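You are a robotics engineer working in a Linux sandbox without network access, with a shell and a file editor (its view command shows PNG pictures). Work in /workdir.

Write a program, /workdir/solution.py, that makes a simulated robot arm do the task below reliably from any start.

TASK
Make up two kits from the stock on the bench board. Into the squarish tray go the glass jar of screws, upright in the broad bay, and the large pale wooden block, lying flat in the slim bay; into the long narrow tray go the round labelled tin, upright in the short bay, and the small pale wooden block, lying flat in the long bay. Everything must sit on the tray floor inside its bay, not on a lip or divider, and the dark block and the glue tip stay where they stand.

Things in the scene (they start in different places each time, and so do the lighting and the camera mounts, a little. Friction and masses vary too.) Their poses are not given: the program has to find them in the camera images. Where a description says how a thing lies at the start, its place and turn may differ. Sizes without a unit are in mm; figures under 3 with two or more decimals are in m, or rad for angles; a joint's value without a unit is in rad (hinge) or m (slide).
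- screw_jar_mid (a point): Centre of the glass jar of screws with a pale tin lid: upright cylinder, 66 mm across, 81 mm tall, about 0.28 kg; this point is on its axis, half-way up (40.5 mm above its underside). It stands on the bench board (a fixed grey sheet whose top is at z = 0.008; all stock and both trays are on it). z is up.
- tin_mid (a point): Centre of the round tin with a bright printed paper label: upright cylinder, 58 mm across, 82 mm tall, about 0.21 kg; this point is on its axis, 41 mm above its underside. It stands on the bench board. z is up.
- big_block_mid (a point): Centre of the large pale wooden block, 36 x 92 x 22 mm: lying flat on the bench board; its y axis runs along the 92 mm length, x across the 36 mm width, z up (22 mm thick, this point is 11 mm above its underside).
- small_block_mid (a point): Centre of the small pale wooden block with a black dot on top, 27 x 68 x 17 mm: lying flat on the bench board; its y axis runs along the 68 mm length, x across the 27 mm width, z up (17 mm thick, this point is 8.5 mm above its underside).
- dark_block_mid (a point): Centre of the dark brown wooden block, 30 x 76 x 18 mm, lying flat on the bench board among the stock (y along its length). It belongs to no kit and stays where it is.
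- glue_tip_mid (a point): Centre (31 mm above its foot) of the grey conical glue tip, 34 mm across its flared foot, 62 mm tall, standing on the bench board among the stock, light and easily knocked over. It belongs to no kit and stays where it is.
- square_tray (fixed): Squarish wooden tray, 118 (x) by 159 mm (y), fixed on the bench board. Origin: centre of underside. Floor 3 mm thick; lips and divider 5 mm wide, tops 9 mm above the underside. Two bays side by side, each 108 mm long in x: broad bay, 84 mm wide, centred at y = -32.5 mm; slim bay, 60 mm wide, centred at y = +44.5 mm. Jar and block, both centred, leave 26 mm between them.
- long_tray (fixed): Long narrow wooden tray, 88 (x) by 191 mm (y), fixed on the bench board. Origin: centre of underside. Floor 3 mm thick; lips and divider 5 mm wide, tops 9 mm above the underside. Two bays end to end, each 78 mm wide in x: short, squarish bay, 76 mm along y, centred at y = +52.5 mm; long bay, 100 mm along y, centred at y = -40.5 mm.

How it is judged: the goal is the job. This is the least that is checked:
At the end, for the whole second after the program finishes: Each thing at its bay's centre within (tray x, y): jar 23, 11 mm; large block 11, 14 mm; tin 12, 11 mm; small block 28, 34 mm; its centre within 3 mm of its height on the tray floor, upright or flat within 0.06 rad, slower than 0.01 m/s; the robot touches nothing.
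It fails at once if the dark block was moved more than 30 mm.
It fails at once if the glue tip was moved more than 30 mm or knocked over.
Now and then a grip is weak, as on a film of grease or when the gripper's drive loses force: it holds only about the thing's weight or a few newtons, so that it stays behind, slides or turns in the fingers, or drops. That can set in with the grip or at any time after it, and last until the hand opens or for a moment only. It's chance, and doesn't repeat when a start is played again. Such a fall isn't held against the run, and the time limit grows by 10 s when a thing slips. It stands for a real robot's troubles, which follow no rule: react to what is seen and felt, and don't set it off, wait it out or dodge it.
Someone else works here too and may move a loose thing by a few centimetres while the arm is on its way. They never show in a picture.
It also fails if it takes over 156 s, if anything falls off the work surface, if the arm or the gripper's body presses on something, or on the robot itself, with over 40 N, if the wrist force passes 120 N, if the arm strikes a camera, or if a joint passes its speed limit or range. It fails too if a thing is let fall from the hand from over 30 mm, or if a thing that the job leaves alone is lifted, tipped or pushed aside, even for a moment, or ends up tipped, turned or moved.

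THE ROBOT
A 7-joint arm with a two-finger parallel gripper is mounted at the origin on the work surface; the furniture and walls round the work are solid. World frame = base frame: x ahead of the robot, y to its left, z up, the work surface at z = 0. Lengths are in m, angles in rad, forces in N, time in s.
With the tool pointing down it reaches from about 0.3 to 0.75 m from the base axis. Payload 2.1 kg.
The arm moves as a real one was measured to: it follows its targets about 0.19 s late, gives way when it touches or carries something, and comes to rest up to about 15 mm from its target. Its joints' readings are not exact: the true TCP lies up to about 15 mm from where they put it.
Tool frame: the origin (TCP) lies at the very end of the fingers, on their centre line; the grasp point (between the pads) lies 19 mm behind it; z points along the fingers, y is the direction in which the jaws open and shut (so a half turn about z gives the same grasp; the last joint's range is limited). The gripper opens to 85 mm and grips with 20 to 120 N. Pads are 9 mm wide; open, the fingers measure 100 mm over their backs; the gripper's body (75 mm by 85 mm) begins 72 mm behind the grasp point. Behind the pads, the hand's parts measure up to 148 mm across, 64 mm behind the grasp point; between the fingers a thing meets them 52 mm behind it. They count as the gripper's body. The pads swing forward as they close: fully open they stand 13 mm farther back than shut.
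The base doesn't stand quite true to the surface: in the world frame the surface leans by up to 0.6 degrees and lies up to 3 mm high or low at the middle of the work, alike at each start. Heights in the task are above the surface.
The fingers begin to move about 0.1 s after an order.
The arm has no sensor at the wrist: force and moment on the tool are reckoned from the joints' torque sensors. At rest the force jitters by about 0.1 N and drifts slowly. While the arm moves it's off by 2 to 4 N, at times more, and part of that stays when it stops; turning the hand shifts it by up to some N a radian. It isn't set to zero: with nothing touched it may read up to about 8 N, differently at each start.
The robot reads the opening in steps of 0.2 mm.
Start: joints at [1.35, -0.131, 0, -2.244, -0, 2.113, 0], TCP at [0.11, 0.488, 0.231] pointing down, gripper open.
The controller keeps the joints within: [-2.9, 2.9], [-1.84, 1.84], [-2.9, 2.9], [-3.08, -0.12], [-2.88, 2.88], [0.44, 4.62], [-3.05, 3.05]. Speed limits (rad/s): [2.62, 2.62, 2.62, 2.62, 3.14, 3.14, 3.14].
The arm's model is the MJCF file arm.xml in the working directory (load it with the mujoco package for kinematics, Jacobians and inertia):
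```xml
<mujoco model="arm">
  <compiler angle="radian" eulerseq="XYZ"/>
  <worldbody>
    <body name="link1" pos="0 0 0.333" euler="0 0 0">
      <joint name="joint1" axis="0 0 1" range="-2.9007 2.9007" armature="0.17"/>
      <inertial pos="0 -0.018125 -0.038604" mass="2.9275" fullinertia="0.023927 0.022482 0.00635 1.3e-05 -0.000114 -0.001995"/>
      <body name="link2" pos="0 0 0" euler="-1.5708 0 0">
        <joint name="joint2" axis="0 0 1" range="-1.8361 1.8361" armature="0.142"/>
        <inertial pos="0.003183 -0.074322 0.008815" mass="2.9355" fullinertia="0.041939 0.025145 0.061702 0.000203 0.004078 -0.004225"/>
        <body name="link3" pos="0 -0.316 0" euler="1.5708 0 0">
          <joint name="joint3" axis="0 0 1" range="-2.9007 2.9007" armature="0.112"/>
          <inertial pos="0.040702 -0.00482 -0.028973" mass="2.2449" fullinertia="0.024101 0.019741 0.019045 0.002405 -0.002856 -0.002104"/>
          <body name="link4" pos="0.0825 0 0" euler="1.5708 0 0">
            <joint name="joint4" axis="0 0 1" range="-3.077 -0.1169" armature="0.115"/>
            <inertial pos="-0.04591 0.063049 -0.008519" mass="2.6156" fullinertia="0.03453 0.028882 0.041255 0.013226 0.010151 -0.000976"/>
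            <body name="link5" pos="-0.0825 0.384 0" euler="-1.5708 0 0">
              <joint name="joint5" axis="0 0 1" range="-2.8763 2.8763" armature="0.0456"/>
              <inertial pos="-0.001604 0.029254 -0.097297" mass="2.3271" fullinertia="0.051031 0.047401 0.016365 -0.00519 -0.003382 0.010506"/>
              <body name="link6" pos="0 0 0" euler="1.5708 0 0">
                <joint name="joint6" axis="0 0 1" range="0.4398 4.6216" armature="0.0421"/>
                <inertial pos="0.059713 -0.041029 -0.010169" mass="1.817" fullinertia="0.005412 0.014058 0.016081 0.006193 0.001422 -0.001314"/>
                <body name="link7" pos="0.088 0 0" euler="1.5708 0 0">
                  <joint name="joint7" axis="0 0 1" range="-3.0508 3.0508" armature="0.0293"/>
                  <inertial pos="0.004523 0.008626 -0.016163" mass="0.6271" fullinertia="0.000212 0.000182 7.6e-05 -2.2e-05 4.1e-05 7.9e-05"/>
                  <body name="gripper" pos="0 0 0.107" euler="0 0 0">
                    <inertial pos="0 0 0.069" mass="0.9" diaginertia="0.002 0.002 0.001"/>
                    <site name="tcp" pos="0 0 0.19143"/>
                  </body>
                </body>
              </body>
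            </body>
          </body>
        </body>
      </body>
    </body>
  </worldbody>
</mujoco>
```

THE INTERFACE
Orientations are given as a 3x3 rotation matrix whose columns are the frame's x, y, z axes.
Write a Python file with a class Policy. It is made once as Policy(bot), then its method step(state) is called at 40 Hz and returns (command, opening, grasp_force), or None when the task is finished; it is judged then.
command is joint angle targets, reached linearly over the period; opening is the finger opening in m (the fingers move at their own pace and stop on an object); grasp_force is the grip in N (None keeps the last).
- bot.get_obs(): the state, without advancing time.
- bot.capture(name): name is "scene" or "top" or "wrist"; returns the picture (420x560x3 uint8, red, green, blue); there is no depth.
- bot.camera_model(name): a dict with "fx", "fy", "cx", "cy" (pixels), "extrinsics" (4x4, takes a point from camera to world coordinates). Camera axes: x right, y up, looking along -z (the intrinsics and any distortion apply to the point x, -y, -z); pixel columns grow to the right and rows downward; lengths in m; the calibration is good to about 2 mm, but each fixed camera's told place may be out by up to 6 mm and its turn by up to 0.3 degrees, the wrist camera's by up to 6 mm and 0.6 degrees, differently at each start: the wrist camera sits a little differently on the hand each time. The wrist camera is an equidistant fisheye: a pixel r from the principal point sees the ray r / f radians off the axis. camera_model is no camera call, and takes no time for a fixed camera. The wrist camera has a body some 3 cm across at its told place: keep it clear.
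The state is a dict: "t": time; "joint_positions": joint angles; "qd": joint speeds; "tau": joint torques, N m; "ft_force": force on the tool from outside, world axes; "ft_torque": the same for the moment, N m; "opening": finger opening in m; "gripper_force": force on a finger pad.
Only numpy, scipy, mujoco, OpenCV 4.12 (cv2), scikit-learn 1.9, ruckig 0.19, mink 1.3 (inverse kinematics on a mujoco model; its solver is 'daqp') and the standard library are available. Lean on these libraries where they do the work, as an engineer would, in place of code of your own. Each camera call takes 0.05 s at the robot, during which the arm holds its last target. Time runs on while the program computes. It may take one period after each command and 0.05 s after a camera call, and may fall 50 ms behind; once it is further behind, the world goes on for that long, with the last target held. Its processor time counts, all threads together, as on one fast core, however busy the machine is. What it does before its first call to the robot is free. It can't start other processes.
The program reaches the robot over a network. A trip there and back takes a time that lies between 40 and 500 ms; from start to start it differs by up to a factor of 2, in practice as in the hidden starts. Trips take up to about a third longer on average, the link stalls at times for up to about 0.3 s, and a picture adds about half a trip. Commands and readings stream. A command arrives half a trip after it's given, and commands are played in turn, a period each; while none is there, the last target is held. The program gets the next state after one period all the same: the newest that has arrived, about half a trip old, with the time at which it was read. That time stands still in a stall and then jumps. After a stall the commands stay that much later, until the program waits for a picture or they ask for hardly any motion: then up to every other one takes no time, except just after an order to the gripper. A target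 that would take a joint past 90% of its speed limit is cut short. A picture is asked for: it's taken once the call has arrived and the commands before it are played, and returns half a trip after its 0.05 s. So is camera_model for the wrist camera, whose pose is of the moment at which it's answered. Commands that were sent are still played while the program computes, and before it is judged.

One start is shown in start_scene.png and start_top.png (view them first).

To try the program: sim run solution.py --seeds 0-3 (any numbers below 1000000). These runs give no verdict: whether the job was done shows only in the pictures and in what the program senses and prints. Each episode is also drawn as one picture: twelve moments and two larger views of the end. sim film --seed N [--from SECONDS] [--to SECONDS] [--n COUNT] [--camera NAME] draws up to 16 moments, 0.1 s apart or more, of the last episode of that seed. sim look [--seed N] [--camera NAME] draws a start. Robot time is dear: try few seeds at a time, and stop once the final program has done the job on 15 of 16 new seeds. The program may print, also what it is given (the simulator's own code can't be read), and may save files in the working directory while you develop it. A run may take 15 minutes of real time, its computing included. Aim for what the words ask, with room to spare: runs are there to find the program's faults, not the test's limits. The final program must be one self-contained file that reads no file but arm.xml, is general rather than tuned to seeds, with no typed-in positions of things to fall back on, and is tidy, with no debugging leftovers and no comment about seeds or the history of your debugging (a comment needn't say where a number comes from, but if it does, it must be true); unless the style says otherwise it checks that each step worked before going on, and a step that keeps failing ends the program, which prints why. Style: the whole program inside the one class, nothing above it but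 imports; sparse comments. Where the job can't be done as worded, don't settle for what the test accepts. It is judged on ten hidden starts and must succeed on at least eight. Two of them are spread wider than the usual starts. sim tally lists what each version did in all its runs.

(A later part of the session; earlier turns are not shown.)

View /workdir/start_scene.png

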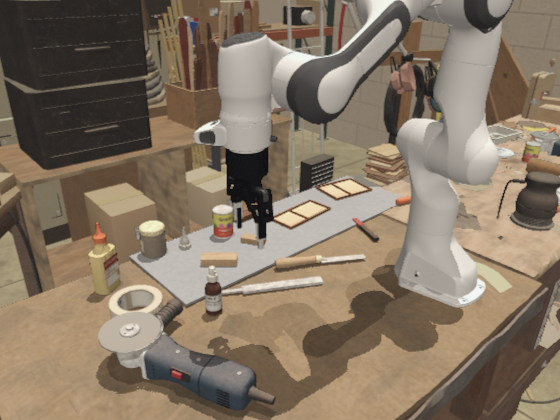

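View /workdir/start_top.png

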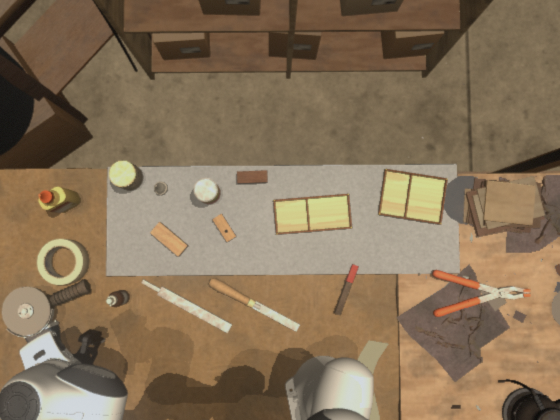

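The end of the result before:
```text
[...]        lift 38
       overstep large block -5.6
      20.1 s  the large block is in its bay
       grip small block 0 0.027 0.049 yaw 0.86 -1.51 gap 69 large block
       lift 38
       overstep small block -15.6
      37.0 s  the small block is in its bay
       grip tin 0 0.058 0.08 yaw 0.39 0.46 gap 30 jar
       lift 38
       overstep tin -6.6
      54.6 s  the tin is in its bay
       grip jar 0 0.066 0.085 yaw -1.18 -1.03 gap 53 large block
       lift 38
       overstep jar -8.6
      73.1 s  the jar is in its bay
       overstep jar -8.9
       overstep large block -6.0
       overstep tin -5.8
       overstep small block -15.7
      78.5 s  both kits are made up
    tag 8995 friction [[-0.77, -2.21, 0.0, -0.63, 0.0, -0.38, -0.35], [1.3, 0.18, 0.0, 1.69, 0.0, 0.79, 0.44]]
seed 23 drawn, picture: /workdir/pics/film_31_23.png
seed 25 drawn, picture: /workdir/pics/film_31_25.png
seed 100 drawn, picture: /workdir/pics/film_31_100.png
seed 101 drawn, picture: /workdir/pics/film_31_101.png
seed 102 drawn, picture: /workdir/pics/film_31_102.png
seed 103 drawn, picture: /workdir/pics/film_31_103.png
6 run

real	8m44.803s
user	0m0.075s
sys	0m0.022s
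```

```bash
cd /workdir && wc -l solution.py && cat solution.py | sed -n 1,560p
```

```bash
cd /workdir && sed -n 560,1100p solution.py
```

```bash
cd /workdir && sim tally; ls pics | tail -20; cat dev/log_451.txt | head -80
```

```text
1094 solution.py
from collections import deque
from itertools import product
from types import SimpleNamespace

import cv2
import mujoco
import numpy as np
from ruckig import InputParameter, Ruckig, Trajectory
from scipy.ndimage import gaussian_filter1d
from scipy.optimize import least_squares
from scipy.sparse.csgraph import dijkstra
from scipy.spatial import cKDTree
from scipy.spatial.transform import Rotation


class Policy:
    """Maps the board from above, then picks and places by the wrist camera.

    Poses are 4x4 with the origin on a thing's underside. The map is in the top camera's
    frame; adding `shift` gives the frame of the joint readings near the hand.
    """

    class Failure(Exception):
        pass

    DT = 0.025
    BOARD_Z, FLOOR, LIP = 0.008, 0.003, 0.009
    SIZE = {
        "square tray": (0.118, 0.159, 0.009), "long tray": (0.088, 0.191, 0.009),
        "jar": (0.066, 0.066, 0.081), "tin": (0.058, 0.058, 0.082),
        "dark block": (0.030, 0.076, 0.018), "large block": (0.036, 0.092, 0.022),
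        "small block": (0.027, 0.068, 0.017), "glue tip": (0.034, 0.034, 0.062),
    }
    ROUND = {  # rim radius, heights of the rim's upper and lower edge, radius and height of the foot
        "jar": (0.0325, 0.081, 0.071, (0.032, 0.008)),
        "tin": (0.0288, 0.082, 0.077, (0.028, 0.005)),
        "glue tip": (0.015, 0.004, 0.004, None),
    }
    TRAYS = "square tray", "long tray"
    BAYS = {  # tray, centre along its y, bay size
        "large block": ("square tray", 0.0445, (0.108, 0.060)),
        "small block": ("long tray", -0.0405, (0.078, 0.100)),
        "jar": ("square tray", -0.0325, (0.108, 0.084)),
        "tin": ("long tray", 0.0525, (0.078, 0.076)),
    }
    GRIP_Z = {"large block": 0.009, "small block": 0.006, "jar": 0.055, "tin": 0.055}
    MASS = {"large block": 0.04, "small block": 0.02, "jar": 0.28, "tin": 0.21}
    OPEN, GRIP_FORCE, HOVER = 0.085, 60.0, 0.115
    TRIES, DEADLINE = 6, 150.0

    DRIVEN = [0, 1, 3, 5, 6]
    JOINT_K, TOOL_K = [40, 30, 50, 25, 35, 25, 10], [750, 750, 750, 15, 15, 15]
    JOINT_D, TOOL_D = [4, 6, 5, 5, 3, 2, 1], [37, 37, 37, 2, 2, 2]
    FRICTION = [[-0.6, -1.7, 0, -0.9, 0, -0.45, -0.35], [0.7, 0.7, 0, 1.2, 0, 0.58, 0.45]]

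    def __init__(self, bot):
        cv2.setNumThreads(1)
        self.bot = bot
        self.model = mujoco.MjModel.from_xml_path("arm.xml")
        self.data = mujoco.MjData(self.model)
        self.friction = np.array(self.FRICTION)
        self.torque, self.heading = np.zeros(7), np.zeros(7)
        self.opening, self.payload = self.OPEN, 0.0
        self.map, self.shift, self.shifts = {}, np.zeros(3), []
        self.calibrated, self.done, self.trail = False, set(), deque(maxlen=200)
        self.job = self.work()

    def step(self, state):
        self.state = state
        self.trail.append(state)
        try:
            next(self.job)
        except StopIteration:
            return None
        except self.Failure as why:
            print("Stopped:", why)
            return None
        return self.command, self.opening, self.GRIP_FORCE

    def say(self, text):
        print(f"{self.state['t']:6.1f} s  {text}")

    # ---- geometry

    @staticmethod
    def pose(p, yaw=0.0):
        T = np.eye(4)
        T[:2, :2] = [[np.cos(yaw), -np.sin(yaw)], [np.sin(yaw), np.cos(yaw)]]
        T[:3, 3] = p
        return T

    @staticmethod
    def tilted(T, turn, pivot):
        """T turned by a rotation vector about a point, both given in its parent frame."""
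        D = np.eye(4)
        D[:3, :3] = Rotation.from_rotvec(turn).as_matrix()
        D[:3, 3] = pivot - D[:3, :3] @ pivot
        return D @ T

    def tool(self, way):
        return self.pose(way[:3], way[3]) @ np.diag([1.0, -1, -1, 1])

    @staticmethod
    def yaw(T):
        return np.arctan2(T[1, 0], T[0, 0])

    @staticmethod
    def apply(T, points):
        return points @ T[:3, :3].T + T[:3, 3]

    @staticmethod
    def wrap(angle, period=np.pi):
        return (angle + period / 2) % period - period / 2

    @staticmethod
    def setback(opening):
        """How far the fingertips stand behind the TCP."""
        return 0.0572 - np.sqrt(0.0575 ** 2 - (opening / 2 - 0.0055) ** 2)

    def where(self, name):
        return self.pose(self.shift) @ self.map[name]

    def rings(self, name):
        """Points round a thing's underside and top."""
        w, l, h = self.SIZE[name]
        a = np.linspace(0, 2 * np.pi, 32, endpoint=False)
        xy = np.c_[np.cos(a), np.sin(a)]
        if name not in self.ROUND:
            xy /= np.abs(xy).max(1, keepdims=True)
        return np.vstack([np.c_[xy * [w / 2, l / 2], np.full(32, z)] for z in (0, h)])

    def hand_slices(self, opening):
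        """Cross-sections of each finger and its linkage, tool frame: (side, height, point, xyz)."""
        h = np.arange(0, 0.111, 0.005)
        inner = np.interp(h, [0, 0.05, 0.11], [opening / 2, opening / 2, 0.005])
        back = opening / 2 + np.array([0.008, 0.009, 0.015, 0.032])
        outer = np.interp(h, [0, 0.03, 0.05, 0.066, 0.1], [*back, max(back[-1], 0.069)])
        depth = np.interp(h, [0, 0.03, 0.045, 0.07], [0.005, 0.007, 0.014, 0.019])
        z = -h - self.setback(opening)
        side = np.stack([np.c_[s * depth, y, z] for s in (-1, 0, 1)
                         for y in (inner, (inner + outer) / 2, outer)], 1)
        return np.stack([side, side * [1, -1, 1]])

    def gap(self, name, points, flat=False):
        """Distance of points from a mapped thing, or from its footprint."""
        w, l, h = self.SIZE[name]
        p = self.apply(np.linalg.inv(self.where(name)), points)
        if name in self.ROUND:
            radius = w / 2
            if name == "glue tip":  # a cone, with a margin as only the top camera places it
                radius = 0.004 + (radius if flat else np.interp(p[:, 2], [0, h], [radius, 0.004]))
            side = np.hypot(p[:, 0], p[:, 1]) - radius
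        else:
            d = np.abs(p[:, :2]) - [w / 2, l / 2]
            side = np.linalg.norm(d.clip(0), axis=1) + d.max(1).clip(None, 0)
        over = p[:, 2] - h
        return side if flat else np.where(over > 0, np.hypot(side.clip(0), over), side)

    def tray_gap(self, points):
        return np.min([self.gap(kit, points, flat=True) for kit in self.TRAYS], 0)

    def vacant(self, name, points):
        return np.all([self.gap(n, points, flat=True) > 0.002 for n in self.map
                       if n != name and n not in self.TRAYS], 0)

    def overhang(self, points):
        p = self.apply(np.linalg.inv(self.board), points - self.shift)
        return (np.abs(p[:, :2]) - self.board_half).max(1)

    # ---- vision

    @staticmethod
    def project(view, points):
        p = (points - view.T[:3, 3]) @ view.T[:3, :3] * [1, -1, -1]
        if view.fisheye:
            r = np.hypot(p[..., 0], p[..., 1]) + 1e-9
            scale = np.arctan2(r, p[..., 2]) / r
        else:
            scale = 1 / p[..., 2]
        return p[..., :2] * scale[..., None] * view.f + view.c

    @staticmethod
    def sample(image, pixels):
        return cv2.remap(image, pixels.astype(np.float32), None, cv2.INTER_LINEAR)

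    @staticmethod
    def make_view(image, camera, T, fisheye):
        return SimpleNamespace(image=image.astype(np.float32) + 8, T=T, fisheye=fisheye,
                               free=np.ones(image.shape[:2], np.float32),
                               lips=np.zeros(image.shape[:2], np.float32), trays={}, darker=0,
                               f=np.array([camera["fx"], camera["fy"]]),
                               c=np.array([camera["cx"], camera["cy"]]))

    def paint(self, view, mask, points, value, margin):
        hull = cv2.convexHull(self.project(view, points).round().astype(np.int32))
        cv2.fillConvexPoly(mask, hull, value)
        cv2.polylines(mask, [hull], True, value, max(2 * margin, 1))

    def hide_hand(self, view, opening):
        palm = np.array(list(product((-0.03, 0.03), (-0.04, 0, 0.04), (-0.114, -0.14))))
        self.paint(view, view.free, self.apply(view.hand, palm), 0, 3)
        for side in self.apply(view.hand, self.hand_slices(opening)):
            for pair in zip(side, side[1:]):
                self.paint(view, view.free, np.vstack(pair), 0, 2)

    @staticmethod
    def tint(rgb):
        return -np.diff(np.log(np.maximum(rgb, 1)), axis=-1)

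    def balance(self, view):
        """Takes the board's tint in this picture as neutral."""
        u = np.mgrid[-1:1:30j, -1:1:60j].reshape(2, -1).T * self.board_half
        px = self.project(view, self.apply(self.board, np.c_[u, np.zeros(len(u))]) + self.shift)[None]
        tint = self.tint(self.sample(view.image, px)[self.sample(view.free, px) > 0.99])
        warmth = tint.sum(1)
        view.neutral = np.median(tint[warmth <= np.percentile(warmth, 40)], 0) if len(tint) else np.zeros(2)

    def likeness(self, view, name, rgb):
        red, yellow = np.moveaxis(self.tint(rgb) - view.neutral, -1, 0)
        if name == "dark block":
            margin = np.minimum(red - 0.15, red - yellow + 0.01)
        elif "block" in name:
            margin = np.minimum(np.minimum(red - 0.03, yellow - 0.1), yellow - red + 0.1)
        elif name == "jar":
            margin = np.minimum(yellow + 0.05, 0.2 - red)
        elif name == "tin":
            margin = np.minimum(0.16 - yellow, 0.2 - red)
        elif name == "glue tip":
            margin = 0.2 - np.maximum(red, yellow)
        else:
            margin = yellow - 0.06
        return np.clip(0.5 + margin / 0.08, 0, 1).astype(np.float32)

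    def outline(self, name, T, eye):
        """The edges seen from `eye`, in the thing's frame: points, tangents and outward directions."""
        if name == "pads":
            y, tip = self.state["opening"] / 2 + 0.00065, -self.setback(self.state["opening"])
            rows = [((x, s * y, tip - h), (0, 0, 1), (x, 0, 0)) for s in (-1, 1)
                    for x in (-0.0045, 0.0045) for h in np.linspace(0.006, 0.03, 12)]
            rows += [((x, s * y, tip), (1, 0, 0), (0, 0, 0.004)) for s in (-1, 1)
                     for x in np.linspace(-0.001, 0.003, 6)]
            return np.array(rows, float).transpose(1, 0, 2)
        w, l, h = self.SIZE[name]
        eye = self.apply(np.linalg.inv(T), eye)
        if name in self.ROUND:
            a = np.linspace(0, 2 * np.pi, 64, endpoint=False)
            out = np.c_[np.cos(a), np.sin(a), 0 * a]
            radius, top, skirt, foot = self.ROUND[name]
            facing = out @ eye - radius
            points = out * radius + np.outer(np.where(facing > 0, skirt, top), [0, 0, 1])
            if foot:
                near = out[facing > 0.03 * eye[2]]
                points, out = np.vstack([points, near * foot[0] + [0, 0, foot[1]]]), np.vstack([out, near])
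            return points, np.cross([0, 0, 1], out), out
        tray = "tray" in name
        boxes = [b[1:] for b in self.BAYS.values() if b[0] == name] if tray else [(0, (w, l))]
        rows = []
        for y, size in boxes:
            for axis, sign in ((0, -1), (0, 1), (1, -1), (1, 1)):
                out, along = sign * np.eye(3)[axis], np.eye(3)[1 - axis]
                mid = out * (size[axis] / 2 + 0.0011 * tray) + [0, y, 0]  # bays look slightly oversize
                facing = out @ (eye - mid) > 0
                mid[2] = (self.LIP if facing else self.FLOOR) if tray else (0 if facing else h)
                half = size[1 - axis] / 2 - 0.004
                count = int(half / 0.002) if tray else 16
                points = mid + np.outer(np.linspace(-half, half, count), along)
                rows.append(np.broadcast_arrays(points, along, out))
        return np.concatenate(rows, 1)

    def image_edges(self, view, T, outline):
        points, along, out = outline
        px, ahead, outside = (self.project(view, self.apply(T, points + 1e-3 * d)) for d in (0, along, out))
        normal = (ahead - px)[:, ::-1] * [1, -1]
        normal *= np.sign(((outside - px) * normal).sum(1))[:, None]
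        return px, normal / (np.linalg.norm(normal, axis=1, keepdims=True) + 1e-12)

    def fit(self, view, name, T, sigma, spans=(5, 3, 2)):
        """Snaps the outline to the picture's edges. Returns the pose and the share of it that fits."""
        sigma = np.array(sigma)
        live = sigma > 0

        def moved(x):
            full, D = np.zeros(6), np.eye(4)
            full[live] = x * sigma[live]
            D[:3, :3], D[:3, 3] = Rotation.from_rotvec(full[3:]).as_matrix(), full[:3]
            return T @ D

        x = np.zeros(live.sum())
        for span in spans:
            outline = self.outline(name, moved(x), view.T[:3, 3])
            px, normal = self.image_edges(view, moved(x), outline)
            steps = np.arange(-span - 1, span + 1.1, 0.5)
            line = px[:, None] + normal[:, None] * steps[:, None]
            seen = self.sample(view.free, line).min(1) > 0.99
            if seen.mean() < (0.15 if "tray" in name else 0.3):
                return T, 0.0
            tangent = (normal[:, ::-1] * [1, -1])[:, None]
            rgb = np.mean([self.sample(view.image, line + k * tangent)[seen] for k in (-2, -1, 0, 1, 2)], 0)
            level = rgb.mean((1, 2))[:, None]
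            slope = (rgb[:, 4:] - rgb[:, :-4]) / level[..., None]
            light = slope.mean(2)
            mix = np.cross(rgb[:, 2:-2] / level[..., None], slope)
            if name == "pads":
                edge = light * (rgb[:, :-4].mean(2) < rgb.mean(2).min(1, keepdims=True) + 25)
            elif "tray" in name:  # lips are redder than the floor, in light or shade
                edge = -2.5 * mix[..., 2] - 0.05 * np.tanh(light / 0.2)
            elif "block" in name:  # redder than the board; redder or darker than a tray's floor
                edge = 2.5 * mix[..., 2].clip(0) + 0.12 * view.darker * np.tanh(light / 0.15)
                edge += 0.03 * np.tanh(np.abs(light) / 0.1)
            else:
                edge = 1.7 * np.linalg.norm(mix, axis=2) + 0.1 * np.tanh(np.abs(light) / 0.2)
            on_lip = self.sample(view.lips, line)[seen, 2:-2] > ("tray" in name) + 0.01
            edge[on_lip] = 0
            steps = steps[2:-2]
            weight = (edge * np.exp(-0.5 * (steps / span) ** 2)).clip(1e-6)
            near = np.abs(steps - steps[weight.argmax(1)][:, None]) < 1.1
            peak = near * edge.clip(1e-6) ** 3
            found = px[seen] + normal[seen] * ((peak @ steps) / peak.sum(1))[:, None]
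            judged = ~on_lip[:, len(steps) // 2 - 2:len(steps) // 2 + 3].any(1)
            strong = judged & ((near * edge).max(1) > 0.05)
            points, normal = outline[0][seen], normal[seen]

            def miss(x):
                return ((self.project(view, self.apply(moved(x), points)) - found) * normal).sum(1)

            for _ in range(2):
                trust = strong / np.sqrt(1 + (2 * miss(x) / span) ** 2)
                x = least_squares(lambda x: np.r_[miss(x) * trust, x], x, max_nfev=3).x
        close = np.abs(miss(x)) < (1.6 if name in self.ROUND else 1.0)
        return moved(x), (strong & close).sum() / max(judged.sum(), 0.55 * len(judged))

    def search(self, view, name, centre, reach, yaws, allowed=None):
        """Correlates the outline with the picture rectified at its height. Returns the best pose."""
        tray, eye = "tray" in name, view.T[:3, 3]
        res = 0.004 if tray else 0.002 if view.fisheye else 0.0025
        w, l, h = self.SIZE[name]
        z = centre[2] + (self.ROUND[name][1] if name in self.ROUND else h)
        r = int((np.hypot(w, l) / 2 + 0.012) / res)
        nx, ny = (np.broadcast_to(reach, 2) / res).astype(int)
        grid = np.moveaxis(np.mgrid[-nx - r:nx + r + 1, -ny - r:ny + r + 1, :1][..., 0], 0, -1) * res
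        px = self.project(view, grid + [centre[0], centre[1], z])
        rgb = self.sample(view.image, px).clip(1)
        free = cv2.erode(self.sample(view.free, px), np.ones((3, 3))) > 0.99
        light = np.log(rgb.mean(2))
        if tray:
            lips = cv2.morphologyEx(light, cv2.MORPH_BLACKHAT, np.ones((5, 5)))
            field = cv2.GaussianBlur(np.tanh(lips / 0.3), (0, 0), 0.8)[..., None]
        elif "block" in name:
            channels = cv2.GaussianBlur(np.dstack([self.tint(rgb)[..., 0], light]), (0, 0), 0.7)
            slopes = np.stack([cv2.Sobel(channels, -1, *d, scale=1 / 8) for d in ((0, 1), (1, 0))], 2)
            field = 0.25 * view.darker * slopes[..., 1] - slopes[..., 0]
            field /= np.sqrt((field ** 2).sum(2, keepdims=True) + 0.008 ** 2)
        else:
            channels = np.dstack([light, 2.5 * self.tint(rgb)])
            gx, gy = (cv2.Sobel(channels, -1, *d, scale=1 / 8) for d in ((0, 1), (1, 0)))
            field = np.dstack([(gx * gx - gy * gy).sum(2), 2 * (gx * gy).sum(2)])
            field /= (gx * gx + gy * gy).sum(2)[..., None] + 0.03 ** 2
        unknown = ~free if tray else ~free | (cv2.dilate(self.sample(view.lips, px), np.ones((3, 3))) > 0.01)
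        field = np.dstack([field * ~unknown[..., None], (0.2 if tray else 0.4) * unknown]).astype(np.float32)
        like = np.where(free, self.likeness(view, name, rgb), 0.7).astype(np.float32)
        side = 2 * int(0.35 * w / res) + 1
        gate = cv2.blur(like, (side, side))[r:-r, r:-r]
        places = grid[r:-r, r:-r] + centre
        if allowed:
            gate = gate * allowed(places.reshape(-1, 3)).reshape(gate.shape)
        best = (-np.inf, None)
        for yaw in yaws:
            T = self.pose(centre, yaw)
            points, _, out = self.outline(name, T, eye)
            rays = self.apply(T, points + tray * 0.0025 * out) - eye
            cells = ((eye + rays * (z - eye[2]) / rays[:, 2:] - centre)[:, :2] / res + r).round()
            angle = (np.arctan2(out[:, 1], out[:, 0]) + yaw) * (2 if name in self.ROUND else 1)
            stamp = np.zeros((2 * r + 1, 2 * r + 1, field.shape[2]), np.float32)
            np.add.at(stamp, tuple(cells.astype(int).clip(0, 2 * r).T),
                      1 if tray else np.c_[np.cos(angle), np.sin(angle), np.ones_like(angle)])
            score = cv2.matchTemplate(field, stamp / len(points), cv2.TM_CCORR) * gate
            at = np.unravel_index(score.argmax(), score.shape)
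            if score[at] > best[0]:
                best = (float(score[at]), self.pose(places[at], yaw))
        return best

    def cues(self, view, name, T):
        """A block on a tray is tried both with and without the cue that it is darker than the floor."""
        on_tray = "block" in name and self.tray_gap(T[None, :3, 3])[0] < 0.02
        return [view, SimpleNamespace(**{**vars(view), "darker": 1})] if on_tray else [view]

    def match(self, view, name, guess, reach, turn, keep_height):
        round_, tray = name in self.ROUND, name in self.TRAYS
        yaws = [0] if round_ else self.yaw(guess) + np.arange(-turn, turn + 0.01, 0.1)
        score, start = self.search(view, name, guess[:3, 3], reach, yaws,
                                   None if tray else lambda points: self.vacant(name, points))
        for kit, T in view.trays.items():
            if not tray and not keep_height and self.gap(kit, start[None, :3, 3], flat=True)[0] < -0.015:
                start[2, 3], keep_height = T[2, 3] + self.FLOOR, True
        sigma = [0.01, 0.01, 0 if keep_height else 0.003 if round_ else 0.01, 0, 0, 0 if round_ else 0.2]
        T, share = self.fit(view, name, start, sigma, (7, 4, 2) if view.fisheye else (2, 2, 2))
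        level = abs(T[2, 3] - guess[2, 3]) < (0.016 if self.shifts and not tray else 0.028)
        return share * (score > 0.2) * level, view, T

    def locate(self, view, name, guess, reach, turn, keep_height=False):
        """Finds a thing near a guess, resting on the board or in a tray. Returns its pose, or None."""
        if not keep_height:
            guess = self.pose([*guess[:2, 3], self.BOARD_Z + self.shift[2]], self.yaw(guess))
        matches = [self.match(cued, name, guess, reach, turn, keep_height) for cued in self.cues(view, name, guess)]
        share, view, T = max(matches, key=lambda match: match[0])
        if 0 < share < 0.92 and view.fisheye and self.may_lean(name, T):
            T, share = self.try_leaning(view, name, T, share)
        return T if share > 0.58 else None

    def try_leaning(self, view, name, T, share):
        """Takes the thing to lean on a lip only if that fits clearly better than level."""
        top = self.apply(T, np.array([0, 0, self.SIZE[name][2]]))
        sigma = [0.01, 0.01, 0.002, 0.05, 0.05, 0 if name in self.ROUND else 0.2]
        fits = [self.fit(view, name, self.tilted(self.pose([0, 0, 0.003 * any(lean)]) @ T, lean, top), sigma)
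                for lean in ([0, 0, 0], [0.11, 0, 0], [-0.11, 0, 0], [0, 0.11, 0], [0, -0.11, 0])]
        share = max([share] + [s for other, s in fits if other[2, 2] > np.cos(0.05)])
        other, other_share = max(fits, key=lambda fit: fit[1])
        return (other, other_share) if other_share > max(share + 0.1, 0.7) and other[2, 2] > 0.95 else (T, share)

    def may_lean(self, name, T):
        on_tray = self.tray_gap(self.apply(T, self.rings(name)[:32])).min() < 0.005
        return on_tray and name in self.BAYS and (name in self.ROUND or self.overstep(name, T) > -0.005)

    def mark_lips(self, view, kit, T):
        w, l, _ = self.SIZE[kit]
        x, y = w / 2 - 0.0025, l / 2 - 0.0025
        centre, size = next(bay[1:] for bay in self.BAYS.values() if bay[0] == kit)
        divider = centre - np.sign(centre) * (size[1] / 2 + 0.0025)
        bars = [((-x, v), (x, v)) for v in (-y, divider, y)] + [((u, -y), (u, y)) for u in (-x, x)]
        corners = np.array(list(product((-0.003, 0.003), (-0.003, 0.003), (0.002, self.LIP))))
        for a, b in bars:
            stops = np.linspace([*a, 0], [*b, 0], 7)
            for pair in zip(stops, stops[1:]):
                piece = self.apply(T, np.vstack([corners + p for p in pair]))
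                self.paint(view, view.lips, piece, 1, 2 if view.fisheye else 0)

    def top_view(self):
        image = self.bot.capture("top")
        camera = self.bot.camera_model("top")
        return self.make_view(image, camera, np.array(camera["extrinsics"]), False)

    def find_board(self, view):
        """The board is the largest cool-coloured patch within the arm's reach."""
        grid = np.moveaxis(np.mgrid[0.2:0.8:0.004, -0.75:0.75:0.004, self.BOARD_Z:1][..., 0], 0, -1)
        px = self.project(view, grid)
        warmth = self.tint(cv2.blur(self.sample(view.image, px), (3, 3))).sum(2)
        inside = cv2.erode(self.sample(view.free, px), np.ones((5, 5))) > 0.99
        cool = inside & (warmth < np.percentile(warmth[inside], 12) + 0.13)
        cool = cv2.morphologyEx(cool.astype(np.uint8), cv2.MORPH_OPEN, np.ones((5, 5)))
        _, labels, stats, _ = cv2.connectedComponentsWithStats(cool)
        patch = grid[labels == 1 + stats[1:, cv2.CC_STAT_AREA].argmax()][:, :2]
        centre, size, angle = cv2.minAreaRect(patch.astype(np.float32))
        self.board = self.pose([*centre, self.BOARD_Z], np.radians(angle))
        self.board_half = np.array(size) / 2 + 0.004

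    def find_on_board(self, view, name):
        """Searches the whole board, away from the other mapped things."""
        def allowed(points):
            ok = self.overhang(points + self.shift) < -0.008
            for other in self.map.keys() - {name}:
                if "tray" not in other or name not in self.map:
                    ok &= self.gap(other, points + self.shift, flat=True) > 0.4 * self.SIZE[name][0]
            return ok

        yaws = [0] if name in self.ROUND else np.linspace(0, np.pi, 20, endpoint=False)
        if "tray" in name:
            yaws = np.linspace(0, 2 * np.pi, 80, endpoint=False)
        reach = np.abs(self.board[:2, :2]) @ self.board_half
        score, T = self.search(view, name, self.board[:3, 3], reach, yaws, allowed)
        if score < 0.2:
            raise self.Failure(f"the {name} can't be seen on the board")
        sigma = [0.005, 0.005, 0, 0, 0, 0 if name in self.ROUND else 0.1]
        self.map[name] = T if name == "glue tip" else self.fit(view, name, T, sigma, (2, 2, 2))[0]

    def map_board(self, view):
        self.find_board(view)
        self.balance(view)
        for name in self.SIZE:
            self.find_on_board(view, name)
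        patch = np.moveaxis(np.mgrid[-0.015:0.015:8j, -0.015:0.015:8j, 0.081:1][..., 0], 0, -1)
        jar, tin = (self.tint(self.sample(view.image, self.project(view, self.apply(self.map[n], patch))))
                    for n in ("jar", "tin"))
        if jar[..., 1].mean() < tin[..., 1].mean():  # the jar's lid is the yellower
            self.map["jar"], self.map["tin"] = self.map["tin"], self.map["jar"]

    def calibrate(self, view):
        """Corrects the wrist camera's mount from where it sees the black finger pads.

        The brightest value of each pixel over the pictures so far clears dark things from behind them.
        """
        self.brightest = np.maximum(self.brightest, view.image)
        still = SimpleNamespace(**{**vars(view), "image": self.brightest, "T": self.told_mount})
        sigma = [0.01, 0.01, 0.01, 0, 0, 0.004]
        fits = [self.fit(still, "pads", self.pose(p), sigma, (6, 3, 3))
                for p in product((-0.004, 0, 0.004), (-0.004, 0, 0.004), (-0.003, 0.003))]
        T, share = max(fits, key=lambda fit: fit[1] - 100 * max(np.linalg.norm(fit[0][:3, 3]) - 0.008, 0))
        if share > 0.88 and np.linalg.norm(T[:3, 3]) < 0.012:
            self.mount, self.calibrated = np.linalg.inv(T) @ self.told_mount, True
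            view.T = view.hand @ self.mount

    def look(self, cover=None):
        """A wrist picture with the nearby trays found. `cover`: points of a held thing, tool frame."""
        image = self.bot.capture("wrist")
        self.take_stock()
        view = self.make_view(image, self.lens, self.hand @ self.mount, True)
        view.hand = self.hand
        if not self.calibrated:
            self.calibrate(view)
        self.hide_hand(view, self.state["opening"])
        self.balance(view)
        self.find_trays(view, cover)
        return view

    def find_trays(self, view, cover):
        gaps = {kit: self.gap(kit, view.hand[None, :3, 3], flat=True)[0] for kit in self.TRAYS}
        free = view.free.copy()
        for name in self.BAYS:
            if self.overstep(name, self.where(name)) < 0.02:
                self.paint(view, view.free, self.apply(self.where(name), self.rings(name)), 0, 3)
        if cover is not None:
            self.paint(view, view.free, self.apply(view.hand, cover), 0, 3)
        for kit in self.TRAYS:
            T = self.locate(view, kit, self.where(kit), 0.025, 0.1) if gaps[kit] < 0.07 else None
            if T is not None:
                view.trays[kit] = T
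                if gaps[kit] < 0.01:
                    self.align(T[:3, 3] - self.map[kit][:3, 3])
        for kit, T in view.trays.items():
            self.mark_lips(view, kit, T)
        view.free = free

    def survey(self, view, name):
        """Finds `name` and its neighbours, and lines the map up with those that haven't moved."""
        seen = dict(view.trays)
        for other in [*self.BAYS, "dark block"]:
            guess = self.where(other)
            if other == name or np.linalg.norm(guess[:2, 3] - view.hand[:2, 3]) < 0.17:
                T = self.locate(view, other, guess, 0.022, 0.2)
                if T is None and other not in self.done and other in self.BAYS:
                    T = self.locate(view, other, guess, 0.09 if other == name else 0.055, 1.6)
                if T is not None:
                    seen[other] = T
        if seen:
            offsets = {n: T[:3, 3] - self.map[n][:3, 3] for n, T in seen.items()}
            steady = [offsets[n] for n in offsets if n not in self.BAYS]
            usual = np.median(steady or ([self.shift] if self.shifts else list(offsets.values())), 0)
            self.align(np.median([usual] + [o for o in offsets.values() if np.hypot(*(o - usual)[:2]) < 0.01], 0))
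        for other in seen.keys() & self.BAYS.keys():
            self.note(other, seen[other])
        return seen

    def align(self, shift):
        self.shift = shift
        self.shifts.append((self.way[:2], shift))

    def recall_shift(self, p):
        if self.shifts:
            places, shifts = map(np.array, zip(*self.shifts))
            self.shift = np.average(shifts, 0, (np.linalg.norm(places - p[:2], axis=1) + 0.05) ** -3)
```

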